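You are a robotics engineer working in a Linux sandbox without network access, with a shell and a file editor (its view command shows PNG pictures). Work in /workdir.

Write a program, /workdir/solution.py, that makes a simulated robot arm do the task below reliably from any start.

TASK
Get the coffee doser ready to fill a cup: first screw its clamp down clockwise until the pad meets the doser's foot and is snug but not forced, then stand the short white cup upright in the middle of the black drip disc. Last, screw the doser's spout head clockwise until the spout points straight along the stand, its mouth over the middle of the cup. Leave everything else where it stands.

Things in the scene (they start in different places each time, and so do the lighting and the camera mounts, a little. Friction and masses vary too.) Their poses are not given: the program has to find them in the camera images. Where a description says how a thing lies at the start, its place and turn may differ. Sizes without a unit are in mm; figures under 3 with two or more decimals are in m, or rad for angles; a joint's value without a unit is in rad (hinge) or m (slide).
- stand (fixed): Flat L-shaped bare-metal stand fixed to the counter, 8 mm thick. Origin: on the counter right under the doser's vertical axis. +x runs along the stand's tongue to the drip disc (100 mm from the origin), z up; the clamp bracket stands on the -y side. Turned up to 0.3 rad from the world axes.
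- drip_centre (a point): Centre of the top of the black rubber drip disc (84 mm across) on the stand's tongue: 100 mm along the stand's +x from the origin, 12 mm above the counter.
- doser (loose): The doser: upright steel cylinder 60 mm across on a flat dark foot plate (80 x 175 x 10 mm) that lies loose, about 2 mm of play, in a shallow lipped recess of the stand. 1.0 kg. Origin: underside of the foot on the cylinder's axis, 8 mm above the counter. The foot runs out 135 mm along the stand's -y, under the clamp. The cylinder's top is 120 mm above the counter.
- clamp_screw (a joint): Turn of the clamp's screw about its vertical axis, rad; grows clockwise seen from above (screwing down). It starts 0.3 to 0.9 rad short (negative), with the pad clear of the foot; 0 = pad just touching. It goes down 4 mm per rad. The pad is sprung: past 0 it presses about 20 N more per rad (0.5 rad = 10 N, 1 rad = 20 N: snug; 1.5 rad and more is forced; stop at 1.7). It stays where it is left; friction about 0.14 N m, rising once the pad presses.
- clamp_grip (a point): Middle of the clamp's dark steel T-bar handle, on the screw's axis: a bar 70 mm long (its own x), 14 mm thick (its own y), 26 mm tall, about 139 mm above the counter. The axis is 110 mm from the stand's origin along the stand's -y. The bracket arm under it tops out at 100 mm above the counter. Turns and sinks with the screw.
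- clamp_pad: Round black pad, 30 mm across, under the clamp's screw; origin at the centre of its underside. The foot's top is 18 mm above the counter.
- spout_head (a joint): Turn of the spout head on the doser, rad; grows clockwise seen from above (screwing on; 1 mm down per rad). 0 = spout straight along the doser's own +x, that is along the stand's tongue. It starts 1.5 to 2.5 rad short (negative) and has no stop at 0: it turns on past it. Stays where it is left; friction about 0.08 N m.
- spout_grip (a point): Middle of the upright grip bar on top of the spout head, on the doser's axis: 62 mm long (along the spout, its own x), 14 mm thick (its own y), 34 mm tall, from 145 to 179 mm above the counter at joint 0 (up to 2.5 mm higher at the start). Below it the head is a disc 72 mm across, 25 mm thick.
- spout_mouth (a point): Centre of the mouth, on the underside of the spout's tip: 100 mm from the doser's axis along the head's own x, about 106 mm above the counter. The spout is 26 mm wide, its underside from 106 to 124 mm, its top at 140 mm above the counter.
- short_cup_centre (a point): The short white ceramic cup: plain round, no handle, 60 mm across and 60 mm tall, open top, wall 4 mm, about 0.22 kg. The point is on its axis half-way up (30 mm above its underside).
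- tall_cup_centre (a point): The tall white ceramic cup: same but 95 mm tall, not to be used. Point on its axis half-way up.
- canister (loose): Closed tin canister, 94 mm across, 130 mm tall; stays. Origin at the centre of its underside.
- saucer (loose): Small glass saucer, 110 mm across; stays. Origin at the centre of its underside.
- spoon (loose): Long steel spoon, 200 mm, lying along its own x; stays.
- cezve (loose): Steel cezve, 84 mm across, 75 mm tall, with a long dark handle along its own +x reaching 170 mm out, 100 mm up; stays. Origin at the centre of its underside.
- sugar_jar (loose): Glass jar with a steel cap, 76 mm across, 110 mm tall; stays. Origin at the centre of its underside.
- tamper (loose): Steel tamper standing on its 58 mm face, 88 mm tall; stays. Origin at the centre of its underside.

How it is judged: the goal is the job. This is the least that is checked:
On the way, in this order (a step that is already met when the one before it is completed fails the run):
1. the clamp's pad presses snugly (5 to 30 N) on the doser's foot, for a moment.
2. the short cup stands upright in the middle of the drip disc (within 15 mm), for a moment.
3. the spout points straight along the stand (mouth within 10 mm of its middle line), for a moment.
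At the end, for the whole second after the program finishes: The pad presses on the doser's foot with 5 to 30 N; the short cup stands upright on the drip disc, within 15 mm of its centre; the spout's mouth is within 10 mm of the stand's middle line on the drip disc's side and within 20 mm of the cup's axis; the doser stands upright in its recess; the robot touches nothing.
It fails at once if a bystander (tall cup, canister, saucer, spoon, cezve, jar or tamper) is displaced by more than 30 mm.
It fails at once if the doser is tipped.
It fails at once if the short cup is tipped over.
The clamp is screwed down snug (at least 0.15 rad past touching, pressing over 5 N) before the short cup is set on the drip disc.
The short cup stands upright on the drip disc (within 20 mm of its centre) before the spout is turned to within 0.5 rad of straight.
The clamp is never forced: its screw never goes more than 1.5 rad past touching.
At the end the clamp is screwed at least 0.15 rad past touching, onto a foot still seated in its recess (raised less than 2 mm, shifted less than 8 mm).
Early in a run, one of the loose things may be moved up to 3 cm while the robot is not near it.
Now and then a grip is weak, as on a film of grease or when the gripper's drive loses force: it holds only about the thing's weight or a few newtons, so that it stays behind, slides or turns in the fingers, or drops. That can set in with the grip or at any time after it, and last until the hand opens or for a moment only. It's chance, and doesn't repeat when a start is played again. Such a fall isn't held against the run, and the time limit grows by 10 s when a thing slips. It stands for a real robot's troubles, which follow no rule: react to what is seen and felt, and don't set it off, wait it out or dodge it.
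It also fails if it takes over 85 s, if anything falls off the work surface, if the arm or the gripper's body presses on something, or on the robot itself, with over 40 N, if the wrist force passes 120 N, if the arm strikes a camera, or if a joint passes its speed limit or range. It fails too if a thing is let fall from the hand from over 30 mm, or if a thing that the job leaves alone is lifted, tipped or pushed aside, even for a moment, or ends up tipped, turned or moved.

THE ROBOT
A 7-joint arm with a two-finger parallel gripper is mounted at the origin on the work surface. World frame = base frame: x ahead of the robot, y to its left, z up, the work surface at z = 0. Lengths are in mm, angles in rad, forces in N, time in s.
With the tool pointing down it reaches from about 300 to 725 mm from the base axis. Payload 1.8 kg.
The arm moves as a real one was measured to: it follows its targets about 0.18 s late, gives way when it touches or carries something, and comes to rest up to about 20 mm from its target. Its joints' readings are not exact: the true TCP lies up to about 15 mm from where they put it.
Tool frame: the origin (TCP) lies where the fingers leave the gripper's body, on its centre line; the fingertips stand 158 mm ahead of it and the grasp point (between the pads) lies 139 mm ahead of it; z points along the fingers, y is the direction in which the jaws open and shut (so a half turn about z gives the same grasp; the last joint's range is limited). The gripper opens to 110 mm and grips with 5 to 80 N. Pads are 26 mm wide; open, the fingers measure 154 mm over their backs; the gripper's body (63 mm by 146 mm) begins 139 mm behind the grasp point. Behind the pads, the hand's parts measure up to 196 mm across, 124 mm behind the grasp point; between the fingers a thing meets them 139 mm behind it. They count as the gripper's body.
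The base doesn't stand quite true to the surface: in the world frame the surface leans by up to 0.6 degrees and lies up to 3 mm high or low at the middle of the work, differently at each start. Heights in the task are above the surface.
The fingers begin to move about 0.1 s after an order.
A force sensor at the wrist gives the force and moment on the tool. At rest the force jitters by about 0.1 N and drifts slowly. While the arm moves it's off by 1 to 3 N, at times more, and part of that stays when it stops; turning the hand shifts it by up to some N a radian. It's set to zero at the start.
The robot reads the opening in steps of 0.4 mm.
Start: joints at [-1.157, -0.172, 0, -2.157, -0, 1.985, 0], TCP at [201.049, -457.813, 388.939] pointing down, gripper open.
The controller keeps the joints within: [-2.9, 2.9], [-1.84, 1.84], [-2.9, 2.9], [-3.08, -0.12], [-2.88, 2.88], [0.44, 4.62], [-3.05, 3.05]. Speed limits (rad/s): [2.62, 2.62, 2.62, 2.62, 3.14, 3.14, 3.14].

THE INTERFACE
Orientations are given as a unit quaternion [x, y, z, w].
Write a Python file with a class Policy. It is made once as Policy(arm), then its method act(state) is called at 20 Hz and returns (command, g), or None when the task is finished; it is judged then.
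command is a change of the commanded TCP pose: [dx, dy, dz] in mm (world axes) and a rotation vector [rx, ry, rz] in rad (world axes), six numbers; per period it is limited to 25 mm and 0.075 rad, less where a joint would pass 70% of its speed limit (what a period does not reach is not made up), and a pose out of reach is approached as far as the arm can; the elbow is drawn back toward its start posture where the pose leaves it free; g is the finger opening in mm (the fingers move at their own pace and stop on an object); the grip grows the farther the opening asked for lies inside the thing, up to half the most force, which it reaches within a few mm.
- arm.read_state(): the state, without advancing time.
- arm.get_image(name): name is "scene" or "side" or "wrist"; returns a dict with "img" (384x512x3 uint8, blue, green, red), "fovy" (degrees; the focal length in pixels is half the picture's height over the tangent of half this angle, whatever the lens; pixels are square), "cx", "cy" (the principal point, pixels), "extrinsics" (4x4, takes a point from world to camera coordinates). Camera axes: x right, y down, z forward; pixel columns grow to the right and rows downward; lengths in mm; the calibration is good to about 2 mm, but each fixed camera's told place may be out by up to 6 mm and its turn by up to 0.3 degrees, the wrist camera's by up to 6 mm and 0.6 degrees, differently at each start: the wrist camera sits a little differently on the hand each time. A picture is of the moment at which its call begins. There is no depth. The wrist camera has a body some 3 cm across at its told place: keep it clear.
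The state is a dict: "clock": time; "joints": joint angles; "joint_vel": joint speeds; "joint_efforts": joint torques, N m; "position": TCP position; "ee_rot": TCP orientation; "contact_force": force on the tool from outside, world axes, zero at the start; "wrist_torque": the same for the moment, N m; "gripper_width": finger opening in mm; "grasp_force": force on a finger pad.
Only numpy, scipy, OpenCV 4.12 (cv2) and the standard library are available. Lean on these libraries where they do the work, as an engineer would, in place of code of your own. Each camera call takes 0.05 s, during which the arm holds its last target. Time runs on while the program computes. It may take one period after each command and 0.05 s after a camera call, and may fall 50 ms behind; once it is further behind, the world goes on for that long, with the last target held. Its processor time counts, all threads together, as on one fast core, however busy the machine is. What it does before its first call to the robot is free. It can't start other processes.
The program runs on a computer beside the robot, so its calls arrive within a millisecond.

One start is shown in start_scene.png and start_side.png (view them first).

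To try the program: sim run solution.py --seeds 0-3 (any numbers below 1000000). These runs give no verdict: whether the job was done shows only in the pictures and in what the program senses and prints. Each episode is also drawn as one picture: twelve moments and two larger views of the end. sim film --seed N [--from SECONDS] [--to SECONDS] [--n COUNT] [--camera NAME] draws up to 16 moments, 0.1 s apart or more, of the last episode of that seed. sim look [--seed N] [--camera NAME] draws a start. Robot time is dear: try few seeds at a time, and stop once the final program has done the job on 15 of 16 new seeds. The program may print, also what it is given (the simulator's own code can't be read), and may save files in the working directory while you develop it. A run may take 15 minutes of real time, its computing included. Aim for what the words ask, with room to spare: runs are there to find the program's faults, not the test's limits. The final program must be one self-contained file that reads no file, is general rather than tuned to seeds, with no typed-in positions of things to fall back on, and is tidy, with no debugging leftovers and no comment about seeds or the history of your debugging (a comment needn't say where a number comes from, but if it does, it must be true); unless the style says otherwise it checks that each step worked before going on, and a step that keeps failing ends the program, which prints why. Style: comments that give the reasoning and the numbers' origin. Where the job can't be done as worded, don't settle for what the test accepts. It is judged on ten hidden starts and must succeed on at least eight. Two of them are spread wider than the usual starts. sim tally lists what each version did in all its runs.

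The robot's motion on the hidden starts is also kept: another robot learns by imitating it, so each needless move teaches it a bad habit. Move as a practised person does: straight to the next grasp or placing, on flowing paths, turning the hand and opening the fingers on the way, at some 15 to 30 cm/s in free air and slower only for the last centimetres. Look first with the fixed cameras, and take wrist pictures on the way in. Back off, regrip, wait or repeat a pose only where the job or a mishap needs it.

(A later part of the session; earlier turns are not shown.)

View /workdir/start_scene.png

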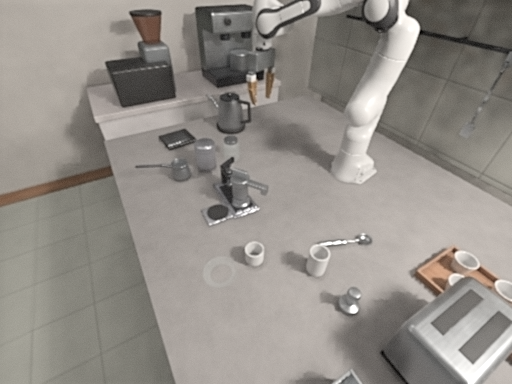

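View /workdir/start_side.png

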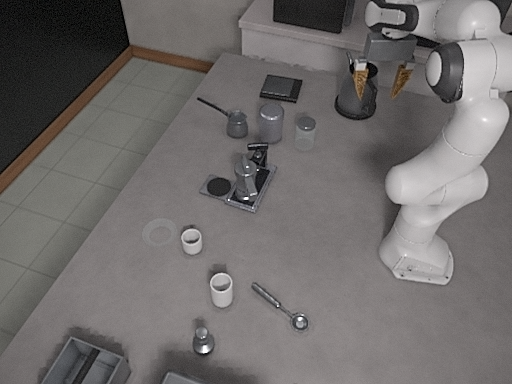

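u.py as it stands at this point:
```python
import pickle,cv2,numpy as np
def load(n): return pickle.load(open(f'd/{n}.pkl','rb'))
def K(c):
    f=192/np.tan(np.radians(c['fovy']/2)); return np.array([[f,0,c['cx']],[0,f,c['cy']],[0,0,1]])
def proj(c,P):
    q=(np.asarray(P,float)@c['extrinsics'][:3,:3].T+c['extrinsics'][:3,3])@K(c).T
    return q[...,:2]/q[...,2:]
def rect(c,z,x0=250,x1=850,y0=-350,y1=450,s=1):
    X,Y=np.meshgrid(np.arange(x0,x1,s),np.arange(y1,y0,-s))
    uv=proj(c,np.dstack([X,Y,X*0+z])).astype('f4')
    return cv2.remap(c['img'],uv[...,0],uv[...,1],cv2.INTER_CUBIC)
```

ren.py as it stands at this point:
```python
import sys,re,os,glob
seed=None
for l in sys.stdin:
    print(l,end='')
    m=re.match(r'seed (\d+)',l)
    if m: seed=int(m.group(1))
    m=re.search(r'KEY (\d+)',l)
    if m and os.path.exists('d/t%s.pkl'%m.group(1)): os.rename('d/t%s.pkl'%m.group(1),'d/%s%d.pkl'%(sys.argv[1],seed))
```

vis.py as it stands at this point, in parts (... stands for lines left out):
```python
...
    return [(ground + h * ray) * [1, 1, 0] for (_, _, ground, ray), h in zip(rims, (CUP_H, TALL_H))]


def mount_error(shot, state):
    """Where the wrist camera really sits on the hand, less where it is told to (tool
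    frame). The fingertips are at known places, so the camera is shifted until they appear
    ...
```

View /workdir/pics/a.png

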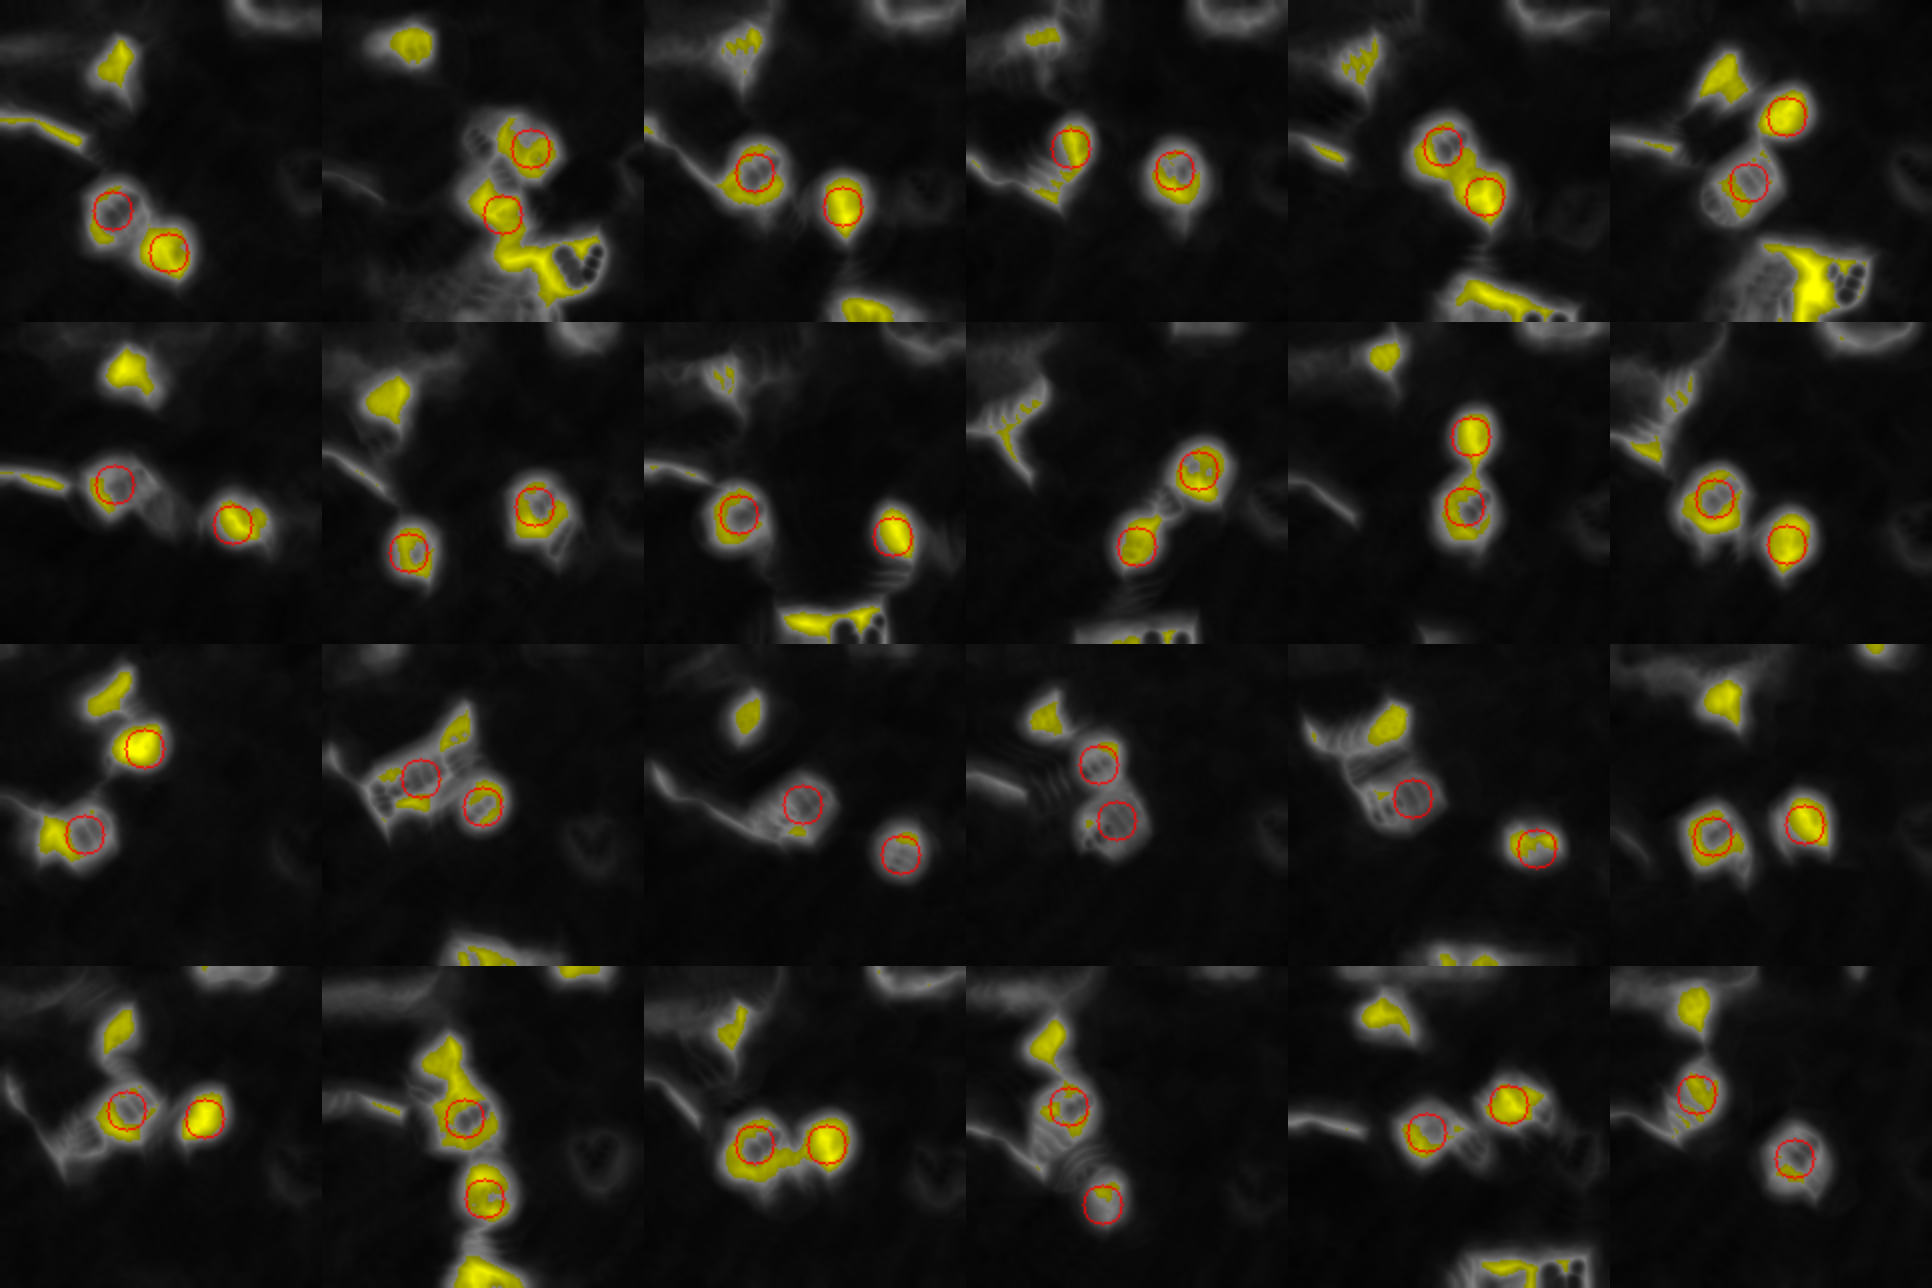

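```bash
cd /workdir; python3 - <<'E'
s=open('vis.py').read()
s=s.replace('def mount_error','''def find_clutter(views, centre, known):
    """Places within some 200 mm of `centre` where something else stands, not counting
    those within 70 mm of the `known` points. A thing of some height shows detail in both
    views at every level tried; the bare counter and soft shadows do not."""
    grid = Grid(centre, 210, 3.0)
    busy = np.inf
    for view, z in itertools.product(views, (20, 45, 70)):
        p = grid.picture(view, z)
        detail = abs(cv2.GaussianBlur(p, (0, 0), 0.8) - cv2.GaussianBlur(p, (0, 0), 3))
        busy = np.minimum(busy, grid.ring(np.tanh(detail / 0.12), -9, 20))
    busy = cv2.GaussianBlur(busy, (0, 0), 4)
    peaks = grid.xy[(busy > 0.26) & (busy == ndimage.maximum_filter(busy, 13))]
    return [xy for xy in peaks if min(np.linalg.norm(xy - p[:2]) for p in known) > 70]


def mount_error''')
open('vis.py','w').write(s)
E
cat > head.py <<'E'
"""Get the coffee doser ready: tighten its clamp, stand the short cup on the drip disc,
and turn the spout over the cup.

The fixed cameras give rough places. Wrist pictures taken on the way in give exact ones,
in the frame of the arm's own readings, so that the joints' errors cancel. The hand always
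points down; a pose is (x, y, z, yaw) of the grasp point, yaw being the heading of the
tool's x axis, with the jaws across it. Lengths are in mm, angles in rad, times in s.
"""
E
cat > mot.py <<'E'

# ======================================== Motion ========================================

PERIOD = 0.05
SPEED, SLOW, SPIN = 310.0, 100.0, 1.35  # peak mm/s in free air and near things; peak rad/s
DELAY, SETTLE = 0.12, 0.10              # the arm's lag, fitted as a delay and a time constant
LAG = DELAY + SETTLE
UP = np.array([0.0, 0.0, 1.0, 0.0])


def ease(u):
    u = np.clip(u, 0, 1)
    return u * u * (3 - 2 * u)


def stroke_shape(done, delta, bow):
    """A stroke is straight, or with a `bow` a quadratic Bezier curve."""
    return done * delta + 2 * done * (1 - done) * bow


def stroke_time(delta, speed=SPEED):
    """An eased stroke peaks at 1.5 times its mean rate; short ones are held to 1.2 m/s^2."""
    length = np.linalg.norm(delta[:3])
    return max(1.5 * length / speed, 1.5 * abs(delta[3]) / SPIN, np.sqrt(6 * length / 1200), 0.25)


class Plan:
    """The intended pose over time, as a sum of eased strokes. Overlapping strokes round
    the corners of a path, and a correction is just one more stroke, so nothing jumps."""

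    def __init__(self, pose):
        self.origin, self.goal = pose.copy(), pose.copy()
        self.strokes, self.end = [], 0.0

    def add(self, start, delta, duration, bow=0.0):
        self.strokes.append((start, duration, delta, bow))
        self.goal = self.goal + delta
        self.end = max(self.end, start + duration)

    def at(self, t):
        t = np.asarray(t)[..., None]
        return self.origin + sum(stroke_shape(ease((t - start) / duration), delta, bow)
                                 for start, duration, delta, bow in self.strokes)


class Servo:
    """Makes the arm follow a plan. Friction and weight leave it up to 20 mm and some
    degrees off, so its pose is compared with where its lag alone would have put it, and
    the difference is fed back. Gains of 0.4 and 3 /s are calm with a lag of 0.2 s."""

    def __init__(self, state):
        self.sense(state)
        self.aim, self.expected = self.pose.copy(), self.pose.copy()
        self.history = [(self.now, self.aim)]
        self.error, self.bias = np.zeros(6), np.zeros(6)  # x, y, z, yaw, lean x, lean y
        self.free = np.ones(6)                            # 0 where a contact holds the hand
        self.sent = self.tcp(np.append(self.aim, [0, 0]))

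    def sense(self, state):
        self.now = state["clock"]
        self.hand = Rotation.from_quat(state["ee_rot"]).as_matrix()
        point = state["position"] + GRASP_AHEAD * self.hand[:, 2]
        yaw = np.arctan2(self.hand[1, 0], self.hand[0, 0])
        # With the hand down, yaw is the arm's bearing less the last joint: that unwraps it.
        about = np.arctan2(point[1], point[0]) - state["joints"][6]
        self.pose = np.append(point, about + (yaw - about + np.pi) % (2 * np.pi) - np.pi)

    @staticmethod
    def tcp(target):
        rotation = (Rotation.from_rotvec([target[4], target[5], 0])
                    * Rotation.from_euler("ZX", [target[3], np.pi]))
        return target[:3] - rotation.apply([0, 0, GRASP_AHEAD]), rotation

    def command(self, wanted):
        times, aims = zip(*self.history)
        dt = min(self.now - times[-1], 3 * PERIOD)
        delayed = [np.interp(self.now - DELAY + dt * 0.2, times, column) for column in np.transpose(aims)]
        self.expected += (1 - np.exp(-dt / SETTLE)) * (delayed - self.expected)
        self.error = np.r_[self.expected - self.pose, -self.hand[1, 2], self.hand[0, 2]]
        self.bias += 3.0 * dt * self.error * self.free
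        self.bias = np.clip(self.bias, -BIAS_LIMIT, BIAS_LIMIT)
        # After a picture the plan is two periods ahead: catch up within the step limits.
        step = wanted - self.aim
        self.aim = self.aim + step / max(1, np.linalg.norm(step[:3]) / 22, abs(step[3]) / 0.072)
        self.history = self.history[-8:] + [(self.now, self.aim)]

        position, rotation = self.tcp(np.append(self.aim, [0, 0]) + self.bias + 0.4 * self.error * self.free)
        move, turn = position - self.sent[0], (rotation * self.sent[1].inv()).as_rotvec()
        move /= max(1, np.linalg.norm(move) / 24.9)
        turn /= max(1, np.linalg.norm(turn) / 0.0749)
        self.sent = self.sent[0] + move, Rotation.from_rotvec(turn) * self.sent[1]
        return np.append(move, turn)


BIAS_LIMIT = np.array([25, 25, 25, 0.25, 0.06, 0.06])  # no winding up against an obstacle


def finger_gaps(poses, opening, things):
    """Distance from the fingers to each thing, for each pose. A thing is an upright
    cylinder (x, y, radius, bottom, top)."""
    x, y, z, yaw = (poses[..., i, None] for i in range(4))
    dx, dy = things[:, 0] - x, things[:, 1] - y
    along, across = abs(dx * np.cos(yaw) + dy * np.sin(yaw)), abs(dy * np.cos(yaw) - dx * np.sin(yaw))
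    above_tips = things[:, 4] - (z - TIP_BELOW)
    # A finger is 22 mm thick at the pad and 43 mm at its root, where the hand is 63 mm wide.
    thick = np.clip(0.38 * above_tips, 22, 43)
    half = np.where(above_tips > 110, 32, PAD_HALF)
    level = np.hypot(np.maximum(along - half, 0),
                     np.maximum(abs(across - opening / 2 - thick / 2) - thick / 2, 0)) - things[:, 2]
    return np.where(above_tips > 0, level, np.hypot(np.maximum(level, 0), above_tips))


def plan_reach(plan, now, goal, opening, things, floor):
    """Add to `plan` a way to `goal`: up as far as needed, across, and down. Of the heights
    and overlaps tried, take the quickest that keeps 18 mm from every thing, or as much
    as the two ends themselves leave. `floor` is the height at which all things are cleared."""
    start = plan.goal
    room = np.minimum(18, finger_gaps(np.array([start, goal]), opening, things).min(0) - 1.5)
    across = (goal - start) * (1 - UP)
    across_time = stroke_time(across)
    options = []
    for top in np.unique(np.maximum(np.linspace(min(start[2], goal[2]), floor, 3), max(start[2], goal[2]))):
        rise, fall = UP * (top - start[2]), UP * (goal[2] - top)
        rise_time, fall_time = stroke_time(rise), stroke_time(fall)
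        for wait, late in itertools.product((0, 0.25, 0.4, 0.55, 0.7, 1), (0.1, 0.3, 0.45, 0.6, 1)):
            leave = wait * rise_time
            end = leave + across_time + late * fall_time
            options.append((end, [(0, rise, rise_time), (leave, across, across_time),
                                  (max(end - fall_time, 0), fall, fall_time)]))
    best = (-np.inf, None)
    for end, strokes in sorted(options, key=lambda option: option[0]):
        trial = Plan(start)
        for stroke in strokes:
            trial.add(*stroke)
        spare = (finger_gaps(trial.at(np.linspace(0, trial.end, 50)), opening, things) - room).min()
        if spare > best[0]:
            best = (spare, strokes)
        if spare >= 0:
            break
    for begin, delta, duration in best[1]:
        plan.add(now + begin, delta, duration)


def plan_carry(cup, disc, yaws, stand_yaw, things, yaw_before, yaw_after):
    """Choose the grasp's yaw from `yaws`, the yaw at the disc, and the bow of a low path
    between them: short, with little turning, and with room for the fingers and the cup."""
    line = (disc - cup)[:2]
    side = np.array([-line[1], line[0]]) / max(np.linalg.norm(line), 60)
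    bows = np.array([np.r_[out * side + ahead * line, 0, 0]
                     for out in (0, 50, -50, 110, -110, 180, -180, 270, -270)
                     for ahead in ((0, -0.4, 0.4) if out else (0,))])
    # Over the disc the jaws must lie about across the tongue, away from the doser.
    pairs = np.array([(yaw, stand_yaw + np.clip(yaw - stand_yaw, -most, most))
                      for yaw in yaws for most in (0.1, 0.5)])
    starts = np.column_stack([np.tile(cup + [0, 0, CUP_GRASP], (len(pairs), 1)), pairs[:, 0]])
    ends = np.column_stack([np.tile(disc + [0, 0, CUP_GRASP], (len(pairs), 1)), pairs[:, 1]])
    done = np.linspace(0, 1, 14)[:, None]
    paths = (starts[:, None, None] + UP * (CARRY_LIFT - DISC[2])
             + stroke_shape(done, (ends - starts)[:, None, None], bows[:, None]))

    def crowding(gap):
        return (np.maximum(28 - gap, 0) / 12) ** 2

    low = things[things[:, 3] < cup[2] + CARRY_LIFT + CUP_H]  # the cup passes under the spout
    flat = paths[0, :, :, :2]
    cup_gap = (np.linalg.norm(flat[..., None, :] - low[:, :2], axis=-1) - low[:, 2]).min(-1) - CUP_R
    on_way = crowding(np.minimum(finger_gaps(paths, 2 * CUP_R, things).min(-1), cup_gap))
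    at_ends = sum(crowding(finger_gaps(p, CUP_OPENING, things).min(-1)) for p in (starts, ends))
    length = np.linalg.norm(np.diff(flat, axis=1), axis=-1).sum(1)
    turning = (0.3 * abs(pairs[:, 0] - yaw_before) + 0.5 * abs(pairs[:, 1] - pairs[:, 0])
               + 0.3 * abs(yaw_after - pairs[:, 1]))
    stretch = np.maximum(np.linalg.norm(flat, axis=-1).max(1) - 725, 0) / 20  # the arm's reach
    cost = (at_ends + turning)[:, None] + length / 200 + stretch + on_way.max(-1) + on_way.mean(-1)
    i, j = np.unravel_index(cost.argmin(), cost.shape)
    DBG['carry']=(pairs[i],bows[j],finger_gaps(starts[i], CUP_OPENING, things).min(),finger_gaps(paths[i,j], 60, things).min(),cup_gap[j].min())
    return pairs[i, 0], pairs[i, 1], bows[j], length[j]


# ========================================= Task =========================================

SNUG = 0.85           # past touching: 17 N, in the middle of the 10 to 20 N called snug
BAR_OPENING, CUP_OPENING = 44.0, 86.0   # 15 and 13 mm to spare on either side
CUP_GRASP = 40.0      # pads above the cup's centre of mass, tips above the spoon and saucer
CARRY_LIFT = 32.0     # over the stand's lips, under the spout, and only a short drop
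HOVER = 20.0          # height of the fingertips over a thing as the slow part begins
TRIES = 4
# Fingertips 6 mm above the T-bar's underside, and 9 mm above the spout head's disc.
GRIP_HEIGHT = {BAR: T_BAR.bottom + 6 + TIP_BELOW, SPOUT: SPOUT_GRIP.bottom + 9 + TIP_BELOW}
LEVER = {BAR: T_BAR, SPOUT: SPOUT_GRIP}
NAME = {BAR: "clamp", SPOUT: "spout"}
START_RANGE = {BAR: (0.0, 1.25), SPOUT: (1.1, 2.9)}  # the task's ranges, with room round them


class Failure(Exception):
    """A step that cannot be completed."""


class Policy:
    """The job is written as generators; each `yield` is one control period."""

    def __init__(self, arm):
        self.arm = arm
        self.job = self.run()
        self.servo = self.plan = self.state = None
        self.opening = 110.0
        self.mount = np.zeros(3)
        self.stand = self.cup = self.tall = None
        self.clutter = []
        self.seen = set()                # what the wrist camera has measured so far
        self.fixed_disc = None           # the drip disc as the fixed cameras place it

    def act(self, state):
        if self.servo is None:
            self.servo = Servo(state)
            self.plan = Plan(self.servo.pose)
        self.sense(state)
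        try:
            next(self.job)
        except StopIteration:
            return None
        except Failure as why:
            print("Stopping:", why)
            return None
        self.sense(self.arm.read_state())  # pictures and thinking take time
        return self.servo.command(self.plan.at(self.now)), self.opening

    def run(self):
        self.survey()
        yield from self.turn_lever(BAR, -SNUG, tolerance=0.15)
        yield from self.move_cup()
        # 0.04 rad is 4 mm at the spout's mouth.
        yield from self.turn_lever(SPOUT, 0.0, tolerance=0.04)
        yield from self.withdraw()

    # ---- Senses ----

    def sense(self, state):
        self.state, self.now = state, state["clock"]
        self.width, self.force = state["gripper_width"], state["contact_force"]
        self.servo.sense(state)

    def wrist_view(self):
        self.sense(self.arm.read_state())
        return View(self.arm.get_image("wrist"), self.servo.hand @ self.mount, wrist=True)

    def survey(self):
        self.mount = mount_error(self.arm.get_image("wrist"), self.state)
        for _ in range(TRIES):
            self.stand = find_stand([self.arm.get_image(name) for name in ("scene", "side")])
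            if self.stand is not None:
                self.fixed_disc = self.disc
                self.sense(self.arm.read_state())
                return
        raise Failure("the fixed cameras do not show the drip disc")

    def survey_cups(self):
        """Find the cups and their neighbours only now, as things may be moved early on.
        The drip disc, seen by all cameras, carries them into the arm's frame."""
        for _ in range(TRIES):
            views = [View(self.arm.get_image(name)) for name in ("scene", "side")]
            cups = find_cups(views)
            yield
            if cups is not None:
                shift = self.disc - self.fixed_disc
                self.cup, self.tall = (cup + shift for cup in cups)
                stand = on_stand(self.stand, np.array([[0, 0, 0], [0, 50, 0], DISC, CLAMP])) - shift
                self.clutter = [xy + shift[:2] for xy in find_clutter(views, cups[0], [*cups, *stand])]
                yield
                return
        raise Failure("the fixed cameras do not show both cups")

    def see_stand(self, view):
        guess = self.stand.copy()
        if "stand" not in self.seen:  # the fixed cameras may be 30 mm out: find the disc first
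            grid = Grid(self.disc, 95, 2.0)
            xy, _ = grid.peak(grid.disc_score(view, self.disc[2]), grid.distance(self.disc) < 45)
            guess[:2] += xy - self.disc[:2]
        fitted = fit_stand(view, guess, self.cup)
        if fitted is not None:
            self.stand = fitted
            self.seen.add("stand")
        return fitted is not None

    def see_lever(self, view, joint, low, high):
        angle = lever_angle(view, self.stand, joint, low, high)
        if angle is not None:
            self.stand[joint] = angle
            self.seen.add(joint)
        return angle is not None

    def see_cup(self, view, around, radius, drops=(0,)):
        """Look for the short cup near `around`, at each depth in `drops` below it."""
        for drop in drops:
            cup = fit_cup(view, around - [0, 0, drop], radius)
            if cup is not None:
                self.cup = cup
                return True
        return False

    @property
    def disc(self):
        return on_stand(self.stand, DISC)

    def things(self, with_cup=True):
        """All that the hand must keep clear of, as upright cylinders for finger_gaps."""
        z = self.stand[2]
        rows = [[*self.stand[:2], 36, z, z + 148],
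                [*on_stand(self.stand, np.array([0, -135, 0]))[:2], 36, z, z + 102]]  # bracket
        for part, radius, spots in ((T_BAR, 8, (-28, -14, 0, 14, 28)), (SPOUT_GRIP, 8, (-24, -12, 0, 12, 24)),
                                    (SPOUT_ARM, 15, (48, 66, 84, 101))):
            along = np.outer(spots, turn_z(self.stand[part.joint])[:, 0])
            rows += [[*p[:2], radius, z + 106, z + part.top + 3] for p in on_stand(self.stand, along + part.axis)]
        rows += [[*xy, 22, z, z + 90] for xy in self.clutter]  # taken for the tamper's handle
        if self.tall is not None:
            rows.append([*self.tall[:2], CUP_R, z, z + TALL_H])
        if self.cup is not None and with_cup:
            rows.append([*self.cup[:2], CUP_R, self.cup[2], self.cup[2] + CUP_H])
        return np.array(rows)

    # ---- Moves ----

    def until(self, time):
        while self.now < time:
            yield

    def steer(self, goal, speed=SPEED):
        """Bend the running plan so that it ends at `goal`."""
        delta = goal - self.plan.goal
        self.plan.add(self.now, delta, stroke_time(delta, speed))

    def halt(self):
        self.plan = Plan(self.servo.aim)

    def set_fingers(self, opening):
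        """Order an opening and wait until the fingers have reached it or stopped on a thing."""
        self.opening, began, before = opening, self.now, self.width
        yield
        while self.now < began + 1.2 and abs(self.width - opening) > 4:
            if self.now > began + 0.2 and abs(self.width - before) < 0.3 and self.state["grasp_force"] > 10:
                break
            before = self.width
            yield

    def approach(self, grasp, depth, opening, look, what):
        """Bring the open fingers round a thing. `grasp()` is the pose wanted as now known,
        `depth` how far the tips then are below the thing's top; `look()` takes a wrist
        picture, updates that knowledge and says whether it worked."""
        above = UP * (depth + HOVER)
        for _ in range(TRIES):
            self.halt()
            floor = self.stand[2] + SPOUT_GRIP.top + 25 + TIP_BELOW
            plan_reach(self.plan, self.now, grasp() + above, max(opening, min(self.opening, CUP_OPENING)), self.things(), floor)
            clear_of_last, arrival = self.servo.pose[2] + 45, self.plan.end
            sure, next_look = False, self.now + 0.6
            while True:
                near = np.linalg.norm((self.plan.goal - self.servo.pose)[:2]) < 130
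                if opening > self.opening or self.cup is None or self.servo.pose[2] > clear_of_last:
                    self.opening = opening
                if self.now >= next_look and (near or self.now > arrival):
                    next_look = self.now + 0.45
                    if look():
                        sure = True
                        self.steer(grasp() + above, SLOW * 1.5)
                        next_look = self.now + 0.4
                on_track = np.linalg.norm(self.servo.error[:2]) < 5 and abs(self.servo.error[3]) < 0.08
                left = (self.plan.goal - self.plan.at(self.now + 0.15))
                if sure and on_track and self.now > arrival - 0.3 and np.linalg.norm(left[:2]) < 4:
                    break
                if self.now > arrival + 3:
                    raise Failure(f"the {what} is out of reach" if sure else f"the wrist camera does not show the {what}")
                yield
            self.opening = opening
            if (yield from self.descend(grasp(), limit=9.0)):
                continue  # a finger met something: rise and look again
            return
        raise Failure(f"the fingers keep meeting something on the way to the {what}")

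    def descend(self, goal, limit):
        """The slow last stretch. Stops early, and returns True, if the hand is pushed up
        by over `limit` newtons more than when it began."""
        self.steer(goal, SLOW)
        before = self.force[2]
        while self.now < self.plan.end + LAG + 0.5:
            if self.force[2] - before > limit:
                self.plan = Plan(np.r_[self.plan.goal[:2], self.servo.pose[2], self.plan.goal[3]])
                return True
            if self.now > self.plan.end and abs(self.servo.pose[2] - goal[2]) < 3.5:
                break
            yield
        return False

    def withdraw(self):
        self.halt()
        self.steer(self.plan.goal + UP * 60)
        yield from self.until(self.plan.end + LAG)
        print("Done: clamp snug, cup on the drip disc, spout over the cup.")

    # ---- The clamp and the spout ----

    def lever_pose(self, joint, angle, flip):
        """The hand on the lever's axis, jaws across its bar, for the lever at `angle`."""
        point = LEVER[joint].axis + [0, 0, GRIP_HEIGHT[joint] + PITCH[joint] * angle]
        return np.append(on_stand(self.stand, point), self.stand[YAW] + angle + flip)

    def turn_lever(self, joint, target, tolerance):
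        """Grip the T-bar or the spout's bar and turn it clockwise to `target`."""
        # Of the two grasps half a turn apart, the first has the camera over the spout. The
        # other is for when the last joint (bearing less yaw, up to 3.05) would run out.
        bearing = np.arctan2(*self.lever_pose(joint, 0, 0)[1::-1])
        spare = {flip: 3.05 - max(abs(bearing - self.stand[YAW] - a - flip) for a in (self.stand[joint], target))
                 for flip in (0.0, -np.pi)}
        flip = 0.0 if spare[0.0] > 0.2 else max(spare, key=spare.get)

        def grasp():
            return self.lever_pose(joint, self.stand[joint], flip)

        def look():
            view = self.wrist_view()
            if not self.see_stand(view):
                return False
            if joint == BAR:  # the cup's path has to allow for the spout
                self.see_lever(view, SPOUT, *START_RANGE[SPOUT])
            self.see_lever(view, joint, *START_RANGE[joint])
            return joint in self.seen

        depth = LEVER[joint].top - GRIP_HEIGHT[joint] + TIP_BELOW
        yield from self.approach(grasp, depth, BAR_OPENING, look, NAME[joint])
        for _ in range(TRIES):
            yield from self.grip_and_turn(joint, target, flip)
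            # The bar is judged by eye, while the fingers open; failing that by the hand.
            self.opening = BAR_OPENING
            view = self.wrist_view()
            self.see_stand(view)
            self.see_lever(view, joint, self.stand[joint] - 0.25, self.stand[joint] + 0.6)
            done = abs(self.stand[joint] - target) < tolerance
            yield
            if done and joint == BAR:
                yield from self.survey_cups()
            yield from self.set_fingers(BAR_OPENING)
            self.servo.free[:] = 1
            if done:
                return
            print(f"The {NAME[joint]} is {self.stand[joint] - target:.2f} rad short; gripping it again.")
            self.steer(grasp())
            yield from self.until(self.plan.end + LAG)
        raise Failure(f"the {NAME[joint]} will not turn to its place")

    def grip_and_turn(self, joint, target, flip):
        # The fixed axis now guides the hand: correcting its place would only push on it.
        self.servo.free[:] = [0, 0, 0, 1, 0, 0]
        yield from self.set_fingers(0.0)
        if abs(self.width - BAR_THICK) > 4:
            return
        # Squeezed flat, the bar lies along the pads, so the hand's yaw is the bar's. If the
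        # grip goes weak the bar stays behind and prises the fingers apart.
        flat = min(self.width, BAR_THICK + 1)
        goal = self.lever_pose(joint, target, flip)
        turn = goal[3] - self.plan.goal[3]
        self.steer(self.plan.goal + [0, 0, PITCH[joint] * turn, turn])
        while self.now < self.plan.end + LAG + 1.0:
            if self.width > flat + 2.5:
                self.halt()
                break
            if self.now > self.plan.end and abs(self.servo.pose[3] - goal[3]) < (0.012 if joint == SPOUT else 0.06):
                break
            yield
        behind = max(self.width - flat, 0) / (2 * PAD_HALF)
        self.stand[joint] = self.servo.pose[3] - self.stand[YAW] - flip + behind

    # ---- The cup ----

    def carry_plan(self, yaws):
        return plan_carry(self.cup, self.disc, yaws, self.stand[YAW], self.things(with_cup=False),
                          self.servo.pose[3], self.stand[YAW] + self.stand[SPOUT])

    def move_cup(self):
        yaw = self.carry_plan(self.stand[YAW] + np.linspace(-1.6, 1.6, 17))[0]
        yield

        def grasp():
            return np.append(self.cup + [0, 0, CUP_GRASP], yaw)

        def look():
            view = self.wrist_view()
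            tall = fit_cup(view, self.tall, 35, TALL_H)
            if tall is not None:
                self.tall = tall
            return self.see_cup(view, self.cup, 45)

        yield from self.approach(grasp, CUP_H - CUP_GRASP + TIP_BELOW, CUP_OPENING, look, "short cup")
        for _ in range(TRIES):
            yield from self.carry(yaw)
            self.servo.free[:] = 0
            yield from self.set_fingers(CUP_OPENING)
            self.servo.free[:] = 1
            view = self.wrist_view()
            if not self.see_cup(view, self.cup, 45, drops=(0, 12, -12)):
                raise Failure("the short cup is not standing where it was let go")
            self.see_stand(view)
            off = np.linalg.norm((self.cup - self.disc)[:2])
            if off < 7:
                return
            print(f"The cup stands {off:.0f} mm from the middle of the disc; gripping it again.")
            yaw = self.plan.goal[3]
            yield from self.descend(grasp(), limit=9.0)
        raise Failure("the short cup will not stay in the fingers")

    def carry(self, yaw):
        """Grip the cup and set it down on the disc, or on the way if it slips."""
        self.opening = 2 * CUP_R - 15
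        _, end_yaw, bow, length = self.carry_plan([yaw])
        self.servo.free[:2] = 0
        yield from self.set_fingers(self.opening)
        self.servo.free[:] = 1
        if abs(self.width - 2 * CUP_R) > 5:
            return

        def in_hand():
            return (self.cup - self.servo.pose[:3]) @ turn_z(self.servo.pose[3])

        def over_disc(height):
            return np.append(self.disc + [0, 0, height] - turn_z(end_yaw) @ held, end_yaw)

        held = in_hand() * [1, 0, 1]  # the jaws have centred it between them
        gripped, counter = held[2], self.cup[2]
        high = CARRY_LIFT - DISC[2]
        self.halt()
        across = over_disc(high) - self.plan.goal
        self.plan.add(self.now, UP * across[2], 0.4)
        duration = max(stroke_time(across), stroke_time(UP * length, 270))
        self.plan.add(self.now + 0.3, across * (1 - UP), duration, bow)
        arrival, next_look = self.plan.end, self.now + 0.55
        while self.now < arrival - 0.1 or (np.linalg.norm(self.servo.error[:2]) > 3 and self.now < arrival + 1):
            dropped = self.width < 2 * CUP_R - 5
            if dropped or self.now >= next_look:
                view = self.wrist_view()
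                next_look = self.now + 0.3
                self.cup = self.servo.pose[:3] + turn_z(self.servo.pose[3]) @ held
                if self.see_cup(view, self.cup, 45 if dropped else 20, drops=(0, 14, 28)):
                    held = in_hand()
                DBG['held']=held
                away = np.linalg.norm((self.cup - self.disc)[:2])
                if dropped or held[2] < gripped - 6:
                    print("The cup is slipping.")
                    if dropped or away > 110:
                        self.halt()
                        yield from self.descend(self.plan.goal - UP * max(self.cup[2] - counter, 0), limit=4.0)
                        self.cup[2] = counter
                        return
                if away < 130:
                    self.see_stand(view)
                    self.steer(over_disc(high))
            yield
        # Aim 3 mm into the disc, to be sure of touching; the force stops the hand.
        yield from self.descend(over_disc(-3), limit=5.0)
        self.cup = np.append((self.servo.pose[:3] + turn_z(self.servo.pose[3]) @ held)[:2], self.disc[2])
E
cat > dbg.py <<'E'

import pickle, time as _t, builtins
np.set_printoptions(precision=2,suppress=True,linewidth=200)
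_Base=Policy
class _Arm:
    def __init__(s,a): s.a=a; s.pics=[]
    def read_state(s): return s.a.read_state()
    def get_image(s,n):
        st=s.a.read_state(); r=s.a.get_image(n); s.pics.append((n,st,r)); return r
class Policy(_Base):
    def __init__(s,arm):
        super().__init__(_Arm(arm)); s.log=[]; s.ev=[]
    def P(s,*a): s.ev.append('%.2f '%s.now+' '.join(str(np.round(x,3)) if isinstance(x,(float,np.floating)) else str(x) for x in a))
    def see_stand(s,v):
        r=super().see_stand(v); s.P('stand',r,s.stand[:3],s.stand[3:6]*57.3,DBG.get('share'),DBG.get('n'),'hand',s.servo.pose); return r
    def see_lever(s,v,j,a,b):
        o=s.stand[j]; r=super().see_lever(v,j,a,b); s.P('  lever',NAME[j],r,o,'->',s.stand[j],np.array(DBG[j])); return r
    def see_cup(s,v,*a,**k):
        r=super().see_cup(v,*a,**k); s.P('cup',r,s.cup,DBG.get('share'),DBG.get('n'),'inhand',(s.cup-s.servo.pose[:3])@turn_z(s.servo.pose[3]),'offdisc',s.cup-s.disc); return r
    def carry_plan(s,y):
        r=super().carry_plan(y); s.P('carry',DBG['carry'],s.cup,s.tall,s.clutter); return r
    def hook(s,r): return r
    def act(s,st):
        t=_t.process_time()
        try: r=super().act(st)
        except Exception:
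            import traceback; traceback.print_exc(); print(traceback.format_exc()); r=None
        if r is None:
            for n in ('scene','side','wrist'): s.arm.get_image(n)
            key="%d"%(abs([p for p in s.arm.pics if p[0]=='scene'][0][2]['extrinsics'][0,3])*1e4)
            pickle.dump(dict(log=s.log,pics=s.arm.pics,ev=s.ev,mount=s.mount,stand=s.stand),open('d/t%s.pkl'%key,'wb')); print('KEY',key,'t=%.1f'%s.now)
        else:
            r=s.hook(r)
            s.log.append(dict(st=s.state,pose=s.servo.pose.copy(),aim=s.servo.aim.copy(),err=s.servo.error.copy(),bias=s.servo.bias.copy(),g=r[1],cpu=_t.process_time()-t))
        return r
E
cat > show.py <<'E'
import sys; from u import *
np.set_printoptions(precision=1,suppress=True,linewidth=220,floatmode='fixed')
d=load(sys.argv[1])
if len(sys.argv)==2: print('\n'.join(d['ev']))
else:
    a,b,k=float(sys.argv[2]),float(sys.argv[3]),int(sys.argv[4])
    L=d['log']
    for i in range(1,len(L),k):
        l=L[i]; st=l['st']
        if a<=st['clock']<=b:
            v=np.linalg.norm(l['pose'][:3]-L[i-1]['pose'][:3])/(st['clock']-L[i-1]['st']['clock'])
            print('%.2f'%st['clock'],l['pose']*[1,1,1,57.3],'v%3d'%v,'e',l['err']*[1,1,1,57.3,57.3,57.3],'F',st['contact_force'],'Tz %.2f w %.1f/%d gf %.0f cpu %d'%(st['wrist_torque'][2],st['gripper_width'],l['g'],st['grasp_force'],l['cpu']*1e3))
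E
cat > mk.sh <<'E'
cat head.py vis.py mot.py dbg.py > dev.py
E
sh mk.sh; sim run dev.py --seeds 0 | python3 ren.py r; python3 show.py r0; python3 show.py r0 0 40 2
```

```text
seed 0: ran (9.35 s)
  peaks (forces smoothed over 0.04 s; joint_speed as a share of its limit): {'wrist_N': 7.47, 'joint_speed': 0.21}
  printed:
    The clamp is 1.43 rad short; gripping it again.
    The clamp is 1.43 rad short; gripping it again.
    The clamp is 1.43 rad short; gripping it again.
    The clamp is 1.43 rad short; gripping it again.
    Stopping: the clamp will not turn to its place
    KEY 4201203 t=7.9
seed 0 drawn, picture: /workdir/pics/film_30_0.png
1 run
1.45 stand True [457.7  -66.28   3.5 ] [-16.89  -0.44   0.11] 0.972 253 hand [ 345.37 -252.81  245.62   -0.18]
1.45   lever spout False 2.0 -> 2.0 [454.9   72.54   0.21]
1.45   lever clamp True 0.6 -> 0.576 [3371.22  425.13    1.  ]
1.85 stand True [459.35 -65.51   2.31] [-17.07  -0.21  -0.04] 0.982 271 hand [ 403.99 -180.61  240.01    0.2 ]
1.85   lever spout True 2.0 -> 1.564 [4366.29  130.99    1.  ]
1.85   lever clamp True 0.576 -> 0.584 [2572.79  201.54    1.  ]
2.25 stand True [459.88 -65.02   2.74] [-16.91   0.07   0.02] 0.937 270 hand [ 434.03 -166.82  184.02    0.31]
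2.25   lever spout True 1.564 -> 1.564 [3407.88  164.3     1.  ]
2.25   lever clamp True 0.584 -> 0.576 [2646.73  205.64    1.  ]
2.65 stand True [459.66 -64.82   2.18] [-17.03  -0.21  -0.02] 0.941 272 hand [ 436.82 -172.92  197.79    0.3 ]
2.65   lever spout True 1.564 -> 1.572 [3633.84  140.01    1.  ]
2.65   lever clamp True 0.576 -> 0.584 [2540.09  240.11    1.  ]
3.90 stand True [460.42 -63.68   2.67] [-16.97  -0.31  -0.03] 0.861 237 hand [ 424.39 -169.85  145.65    0.29]
3.90   lever clamp True 0.584 -> 0.582 [661.   103.07   0.45]
4.95 stand True [460.53 -63.6    2.79] [-17.03  -0.29   0.02] 0.899 258 hand [ 430.52 -168.01  156.54    0.29]
4.95   lever clamp True 0.582 -> 0.58 [629.19 101.89   0.42]
6.00 stand True [460.31 -63.65   2.96] [-16.99  -0.24   0.03] 0.875 255 hand [ 429.26 -168.28  156.49    0.28]
6.00   lever clamp True 0.58 -> 0.578 [646.68 104.5    0.41]
7.10 stand True [460.28 -63.66   2.75] [-16.98  -0.24  -0.01] 0.863 249 hand [ 427.93 -168.69  156.67    0.28]
7.10   lever clamp True 0.578 -> 0.576 [729.02 106.46   0.44]
0.20 [ 200.8 -457.3  245.0  -66.3] v  0 e [-0.0  0.0 -0.0 -0.0 -0.5 -0.2] F [-0.1 -0.0 -0.1] Tz 0.00 w 110.4/44 gf 0 cpu 0
0.30 [ 200.8 -457.3  245.0  -66.3] v  0 e [ 0.2  0.2  0.0  0.1 -0.5 -0.2] F [-0.1 -0.0 -0.1] Tz -0.00 w 101.3/44 gf 0 cpu 1
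0.40 [ 201.1 -457.2  245.0  -66.3] v  5 e [ 1.7  2.6  0.0  0.7 -0.5 -0.2] F [-0.7 -0.3  0.3] Tz 0.00 w 65.0/44 gf 0 cpu 1
0.50 [ 203.7 -455.3  244.4  -65.4] v 44 e [ 3.8  7.0  0.6  1.6 -0.5 -0.3] F [-1.1 -0.8  0.2] Tz -0.01 w 46.5/44 gf 0 cpu 1
0.60 [ 210.4 -448.5  243.2  -62.8] v116 e [ 4.6 10.5  1.8  1.9 -0.7 -0.4] F [-2.1 -1.3 -0.2] Tz -0.00 w 44.2/44 gf 0 cpu 1
0.70 [ 222.0 -435.4  242.2  -58.8] v194 e [ 3.4 11.6  2.8  1.8 -0.7 -0.6] F [-2.5 -1.2 -0.3] Tz 0.01 w 44.2/44 gf 0 cpu 1
0.80 [ 237.5 -416.3  242.5  -53.7] v262 e [ 0.6  9.9  2.5  1.5 -0.5 -0.8] F [-2.2 -0.6 -1.2] Tz 0.01 w 43.8/44 gf 0 cpu 1
0.90 [ 255.2 -392.3  244.2  -47.8] v308 e [-2.4  5.9  0.8  1.2 -0.3 -0.8] F [-2.5 -1.1 -0.6] Tz 0.01 w 43.8/44 gf 0 cpu 1
1.00 [ 272.7 -365.9  246.4  -41.4] v317 e [-3.6  1.6 -1.4  0.9 -0.0 -0.6] F [-2.0  0.2 -0.9] Tz 0.02 w 43.8/44 gf 0 cpu 1
1.10 [ 288.6 -339.3  248.0  -34.6] v307 e [-2.2 -1.4 -3.0  0.8  0.2 -0.4] F [-2.8 -0.0 -0.3] Tz 0.02 w 43.8/44 gf 0 cpu 1
1.20 [ 303.5 -313.4  248.4  -27.7] v296 e [ 0.8 -2.9 -3.4  0.6  0.4 -0.2] F [-2.8  0.9 -0.5] Tz 0.02 w 43.8/44 gf 0 cpu 1
1.30 [ 319.2 -288.6  247.6  -20.7] v293 e [ 3.1 -3.0 -2.6  0.5  0.5 -0.1] F [-6.1 -0.8 -0.4] Tz 0.03 w 43.8/44 gf 0 cpu 1
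1.40 [ 336.4 -264.6  246.3  -13.8] v296 e [ 3.8 -2.8 -1.3  0.3  0.5 -0.0] F [-5.0  0.6 -0.8] Tz 0.04 w 43.8/44 gf 0 cpu 1
1.55 [ 362.3 -229.8  245.0   -4.0] v279 e [ 4.3 -1.9  0.0  0.5  0.6  0.1] F [-4.4  0.2  0.1] Tz 0.07 w 43.8/44 gf 0 cpu 1
1.65 [ 375.1 -210.5  244.4    1.1] v221 e [ 5.3 -4.4  0.5  0.3  0.8  0.2] F [-5.6 -1.5  0.8] Tz 0.02 w 43.8/44 gf 0 cpu 0
1.75 [ 388.9 -193.1  243.4    7.1] v219 e [ 7.0 -7.9 -1.9 -0.8  0.9  0.4] F [-6.3 -0.8 -0.2] Tz 0.07 w 43.8/44 gf 0 cpu 0
1.90 [ 411.3 -176.4  236.1   13.3] v188 e [  3.4  -7.0 -12.4  -1.1   0.9   0.8] F [-5.3 -2.7  1.2] Tz 0.06 w 43.8/44 gf 0 cpu 74
2.00 [ 422.4 -170.9  223.2   15.6] v175 e [ -1.5  -5.6 -10.4  -1.3   0.5   0.8] F [-5.8 -2.9  0.8] Tz 0.06 w 43.8/44 gf 0 cpu 1
2.10 [ 430.0 -168.3  206.2   17.1] v191 e [-5.6 -4.3 -2.8 -1.5 -0.1  0.4] F [-6.0 -3.2  0.4] Tz 0.06 w 43.8/44 gf 0 cpu 1
2.20 [ 433.7 -167.1  189.8   17.5] v155 e [-7.7 -3.9  9.0 -1.4 -0.8 -0.2] F [-6.6 -3.8 -1.2] Tz 0.06 w 43.8/44 gf 0 cpu 1
2.35 [ 433.3 -167.0  179.6   17.4] v 21 e [-6.6 -3.3 17.0 -1.1 -1.4 -0.8] F [-6.1 -3.7 -1.8] Tz 0.08 w 43.8/44 gf 0 cpu 1
2.45 [ 433.6 -168.7  182.5   17.4] v 46 e [-6.6 -1.5 13.7 -1.0 -1.1 -0.6] F [-6.6 -3.1 -1.4] Tz 0.07 w 43.8/44 gf 0 cpu 0
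2.55 [ 435.1 -171.2  189.8   17.4] v 85 e [-7.7  0.9  6.2 -1.2 -0.6  0.2] F [-6.5 -3.7 -0.4] Tz 0.07 w 43.8/44 gf 0 cpu 0
2.70 [ 437.1 -173.2  200.7   17.4] v 68 e [-9.3  2.8 -4.7 -1.3  0.2  1.3] F [-6.3 -3.4 -0.0] Tz 0.06 w 43.8/44 gf 0 cpu 61
2.80 [ 435.7 -172.7  202.8   17.3] v 22 e [-7.8  2.4 -6.9 -1.2  0.4  1.4] F [-5.9 -3.7  0.1] Tz 0.07 w 43.8/44 gf 0 cpu 0
2.90 [ 432.2 -171.3  200.5   17.0] v 52 e [-4.4  1.2 -4.6 -0.8  0.3  1.0] F [-5.5 -4.0  0.0] Tz 0.06 w 43.8/44 gf 0 cpu 0
3.00 [ 428.4 -169.7  196.7   16.8] v 54 e [-0.8 -0.0 -0.8 -0.5  0.2  0.5] F [-6.6 -4.2 -0.4] Tz 0.08 w 43.8/44 gf 0 cpu 0
3.10 [ 426.1 -168.8  194.3   16.7] v 25 e [ 1.4 -0.8  1.3 -0.3  0.1  0.2] F [-5.9 -3.1 -0.6] Tz 0.06 w 43.8/44 gf 0 cpu 1
3.20 [ 425.5 -168.6  193.8   16.7] v  3 e [ 1.9 -0.8 -0.8 -0.3  0.1  0.1] F [-6.1 -3.8 -0.2] Tz 0.06 w 43.8/44 gf 0 cpu 0
3.30 [ 424.7 -168.5  192.7   16.6] v 21 e [ 2.7 -1.0 -5.7 -0.2  0.0 -0.0] F [-6.1 -3.8  0.4] Tz 0.06 w 43.8/44 gf 0 cpu 0
3.40 [ 422.1 -167.6  187.9   16.5] v 66 e [ 5.3 -1.8 -9.3 -0.1 -0.1 -0.5] F [-7.0 -3.8  1.1] Tz 0.06 w 43.8/44 gf 0 cpu 0
3.50 [ 421.8 -167.7  178.3   16.5] v107 e [ 5.6 -1.8 -8.6 -0.0 -0.2 -0.6] F [-6.1 -3.1  0.0] Tz 0.05 w 43.8/44 gf 0 cpu 1
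3.60 [ 423.1 -168.2  165.4   16.4] v134 e [ 4.3 -1.3 -3.0 -0.0 -0.1 -0.5] F [-6.9 -3.5 -1.2] Tz 0.06 w 43.8/44 gf 0 cpu 0
3.70 [ 423.8 -168.2  153.3   16.5] v112 e [ 3.6 -1.3  5.0 -0.0 -0.2 -0.5] F [-6.4 -3.8 -0.9] Tz 0.05 w 43.8/0 gf 0 cpu 0
3.80 [ 423.7 -167.8  146.5   16.5] v 52 e [ 3.7 -1.7 10.2 -0.0 -0.4 -0.8] F [-5.9 -3.9 -0.7] Tz 0.07 w 34.8/0 gf 0 cpu 0
3.95 [ 424.3 -169.9  145.6   16.5] v  4 e [ 3.1  0.4 10.4 -0.0 -0.2 -0.8] F [-8.7 -3.5  0.4] Tz 0.07 w 20.0/44 gf 40 cpu 34
4.05 [ 424.3 -169.9  145.7   16.4] v  0 e [ 3.1  0.4 10.3  0.0 -0.2 -0.8] F [-8.4 -3.4 -0.3] Tz 0.08 w 20.0/44 gf 40 cpu 0
4.15 [ 424.4 -169.6  145.7   16.4] v  4 e [ 3.0  0.2 10.2 -0.0 -0.2 -0.7] F [-6.4 -3.5 -0.2] Tz 0.07 w 38.9/44 gf 0 cpu 0
4.25 [ 424.7 -169.0  145.7   16.5] v  6 e [ 2.7 -0.4 10.2 -0.0 -0.2 -0.7] F [-6.1 -3.6  0.1] Tz 0.06 w 43.5/44 gf 0 cpu 0
4.35 [ 425.0 -168.6  146.0   16.5] v  6 e [ 2.5 -0.8  9.9 -0.1 -0.3 -0.7] F [-6.2 -3.7 -0.8] Tz 0.07 w 43.8/44 gf 0 cpu 1
4.45 [ 425.8 -168.5  147.6   16.5] v 22 e [ 1.9 -0.5  8.5 -0.1 -0.2 -0.5] F [-6.1 -3.4 -0.9] Tz 0.08 w 43.8/44 gf 0 cpu 0
4.55 [ 427.4 -168.5  150.5   16.4] v 35 e [ 0.6  0.1  5.9 -0.0 -0.1 -0.2] F [-5.9 -3.1 -0.6] Tz 0.07 w 43.8/44 gf 0 cpu 0
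4.65 [ 429.1 -168.5  153.6   16.4] v 33 e [-0.9  0.3  2.9 -0.0  0.1  0.2] F [-6.1 -3.6 -0.3] Tz 0.06 w 43.8/44 gf 0 cpu 0
4.75 [ 430.1 -168.3  155.8   16.4] v 20 e [-1.9  0.2  0.8 -0.0  0.2  0.5] F [-6.4 -3.8  0.1] Tz 0.05 w 43.8/0 gf 0 cpu 0
4.85 [ 430.5 -168.2  156.5   16.4] v  4 e [-2.2  0.1  0.0  0.0  0.2  0.5] F [-6.3 -3.7 -0.3] Tz 0.07 w 34.8/0 gf 0 cpu 0
5.00 [ 430.5 -168.0  156.6   16.4] v  1 e [-2.3 -0.1 -0.0  0.0  0.2  0.6] F [-7.6 -2.9 -0.6] Tz 0.07 w 18.9/44 gf 40 cpu 33
5.10 [ 430.5 -168.0  156.6   16.4] v  0 e [-2.3 -0.0 -0.0  0.0  0.2  0.6] F [-7.5 -2.9 -1.3] Tz 0.06 w 18.9/44 gf 40 cpu 0
5.20 [ 430.5 -168.1  156.6   16.4] v  1 e [-2.3  0.0 -0.1  0.0  0.2  0.6] F [-6.4 -3.8 -0.7] Tz 0.06 w 38.6/44 gf 0 cpu 0
5.30 [ 430.5 -168.3  156.7   16.4] v  1 e [-2.2  0.2 -0.1  0.0  0.2  0.6] F [-6.4 -3.6 -0.4] Tz 0.06 w 43.5/44 gf 0 cpu 1
5.40 [ 430.4 -168.5  156.7   16.4] v  2 e [-2.1  0.4 -0.1  0.0  0.2  0.6] F [-6.4 -3.4 -0.5] Tz 0.06 w 43.8/44 gf 0 cpu 0
5.50 [ 430.3 -168.7  156.7   16.3] v  2 e [-2.0  0.6 -0.1 -0.0  0.2  0.6] F [-6.5 -3.7 -0.5] Tz 0.07 w 43.8/44 gf 0 cpu 0
5.60 [ 430.3 -168.8  156.7   16.3] v  0 e [-2.0  0.8 -0.1 -0.0  0.2  0.6] F [-6.4 -3.7 -0.3] Tz 0.07 w 43.8/44 gf 0 cpu 0
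5.70 [ 430.2 -168.7  156.7   16.2] v  2 e [-1.9  0.7 -0.1  0.0  0.2  0.5] F [-6.3 -3.7 -0.3] Tz 0.08 w 43.8/44 gf 0 cpu 0
5.80 [ 429.6 -168.4  156.6   16.2] v  7 e [-1.3  0.3  0.1  0.0  0.2  0.4] F [-6.2 -3.5 -0.3] Tz 0.07 w 43.8/0 gf 0 cpu 0
5.90 [ 429.3 -168.2  156.5   16.2] v  0 e [-0.9  0.2  0.2  0.0  0.1  0.4] F [-6.1 -3.5 -0.2] Tz 0.05 w 34.8/0 gf 0 cpu 0
6.05 [ 429.3 -168.3  156.5   16.2] v  0 e [-0.9  0.3  0.2  0.0  0.2  0.4] F [-5.0 -4.0 -2.1] Tz 0.05 w 18.9/44 gf 40 cpu 31
6.15 [ 429.3 -168.3  156.5   16.2] v  0 e [-0.9  0.3  0.1  0.0  0.2  0.4] F [-4.9 -3.9 -2.5] Tz 0.07 w 18.9/44 gf 40 cpu 0
6.25 [ 429.3 -168.2  156.5   16.2] v  0 e [-0.9  0.2  0.1  0.0  0.2  0.4] F [-6.2 -3.5 -0.4] Tz 0.06 w 38.6/44 gf 0 cpu 1
6.35 [ 429.3 -168.2  156.5   16.2] v  0 e [-0.9  0.2  0.1  0.0  0.2  0.4] F [-6.1 -3.4 -0.2] Tz 0.08 w 43.5/44 gf 0 cpu 0
6.45 [ 429.2 -168.2  156.5   16.2] v  2 e [-0.8  0.2  0.1 -0.0  0.1  0.4] F [-6.1 -3.4 -0.3] Tz 0.06 w 43.8/44 gf 0 cpu 1
6.55 [ 428.6 -168.0  156.3   16.2] v  6 e [-0.3 -0.0  0.3 -0.0  0.1  0.3] F [-6.5 -3.7 -0.3] Tz 0.05 w 43.8/44 gf 0 cpu 1
6.65 [ 428.0 -168.0  156.2   16.2] v  5 e [ 0.3 -0.2  0.5 -0.0  0.1  0.2] F [-6.2 -3.5 -0.2] Tz 0.05 w 43.8/44 gf 0 cpu 0
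6.75 [ 427.7 -168.0  156.2   16.1] v  2 e [ 0.6 -0.2  0.6  0.0  0.1  0.1] F [-6.2 -3.3 -0.2] Tz 0.08 w 43.8/44 gf 0 cpu 0
6.85 [ 427.6 -168.1  156.3   16.1] v  2 e [ 0.6 -0.1  0.4  0.0  0.0  0.1] F [-6.2 -3.3 -0.2] Tz 0.07 w 43.8/0 gf 0 cpu 0
6.95 [ 427.8 -168.1  156.6   16.1] v  3 e [ 0.5 -0.1  0.1  0.0  0.0  0.1] F [-6.4 -3.2 -0.0] Tz 0.05 w 34.8/0 gf 0 cpu 0
7.05 [ 427.9 -168.7  156.6   16.1] v  4 e [ 0.3  0.5  0.1 -0.0  0.1  0.1] F [-4.5 -5.0 -1.5] Tz 0.06 w 18.9/0 gf 40 cpu 0
7.20 [ 427.9 -168.7  156.7   16.1] v  0 e [ 0.3  0.5  0.1 -0.0  0.2  0.1] F [-4.9 -4.1 -2.7] Tz 0.04 w 18.9/44 gf 40 cpu 1
7.30 [ 427.9 -168.7  156.7   16.1] v  1 e [ 0.3  0.5  0.0 -0.0  0.1  0.1] F [-6.4 -3.4 -0.2] Tz 0.06 w 28.0/44 gf 0 cpu 0
7.40 [ 427.9 -168.5  156.7   16.1] v  1 e [ 0.3  0.3  0.0 -0.0  0.1  0.1] F [-6.3 -3.5 -0.2] Tz 0.08 w 42.0/44 gf 0 cpu 0
7.50 [ 428.0 -168.4  156.7   16.1] v  0 e [ 0.3  0.2  0.0 -0.0  0.1  0.1] F [-6.2 -3.6 -0.3] Tz 0.06 w 43.8/44 gf 0 cpu 1
7.60 [ 427.8 -168.3  156.6   16.1] v  2 e [ 0.4  0.1  0.0 -0.0  0.1  0.1] F [-6.1 -3.4 -0.4] Tz 0.06 w 43.8/44 gf 0 cpu 0
7.70 [ 427.7 -168.2  156.6   16.1] v  1 e [ 0.5 -0.0 -0.0 -0.0  0.1  0.0] F [-6.1 -3.4 -0.4] Tz 0.05 w 43.8/44 gf 0 cpu 0
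7.80 [ 427.6 -168.2  156.7   16.1] v  0 e [ 0.5 -0.0 -0.2 -0.0  0.0  0.0] F [-6.0 -3.2 -0.4] Tz 0.07 w 43.8/44 gf 0 cpu 0
```

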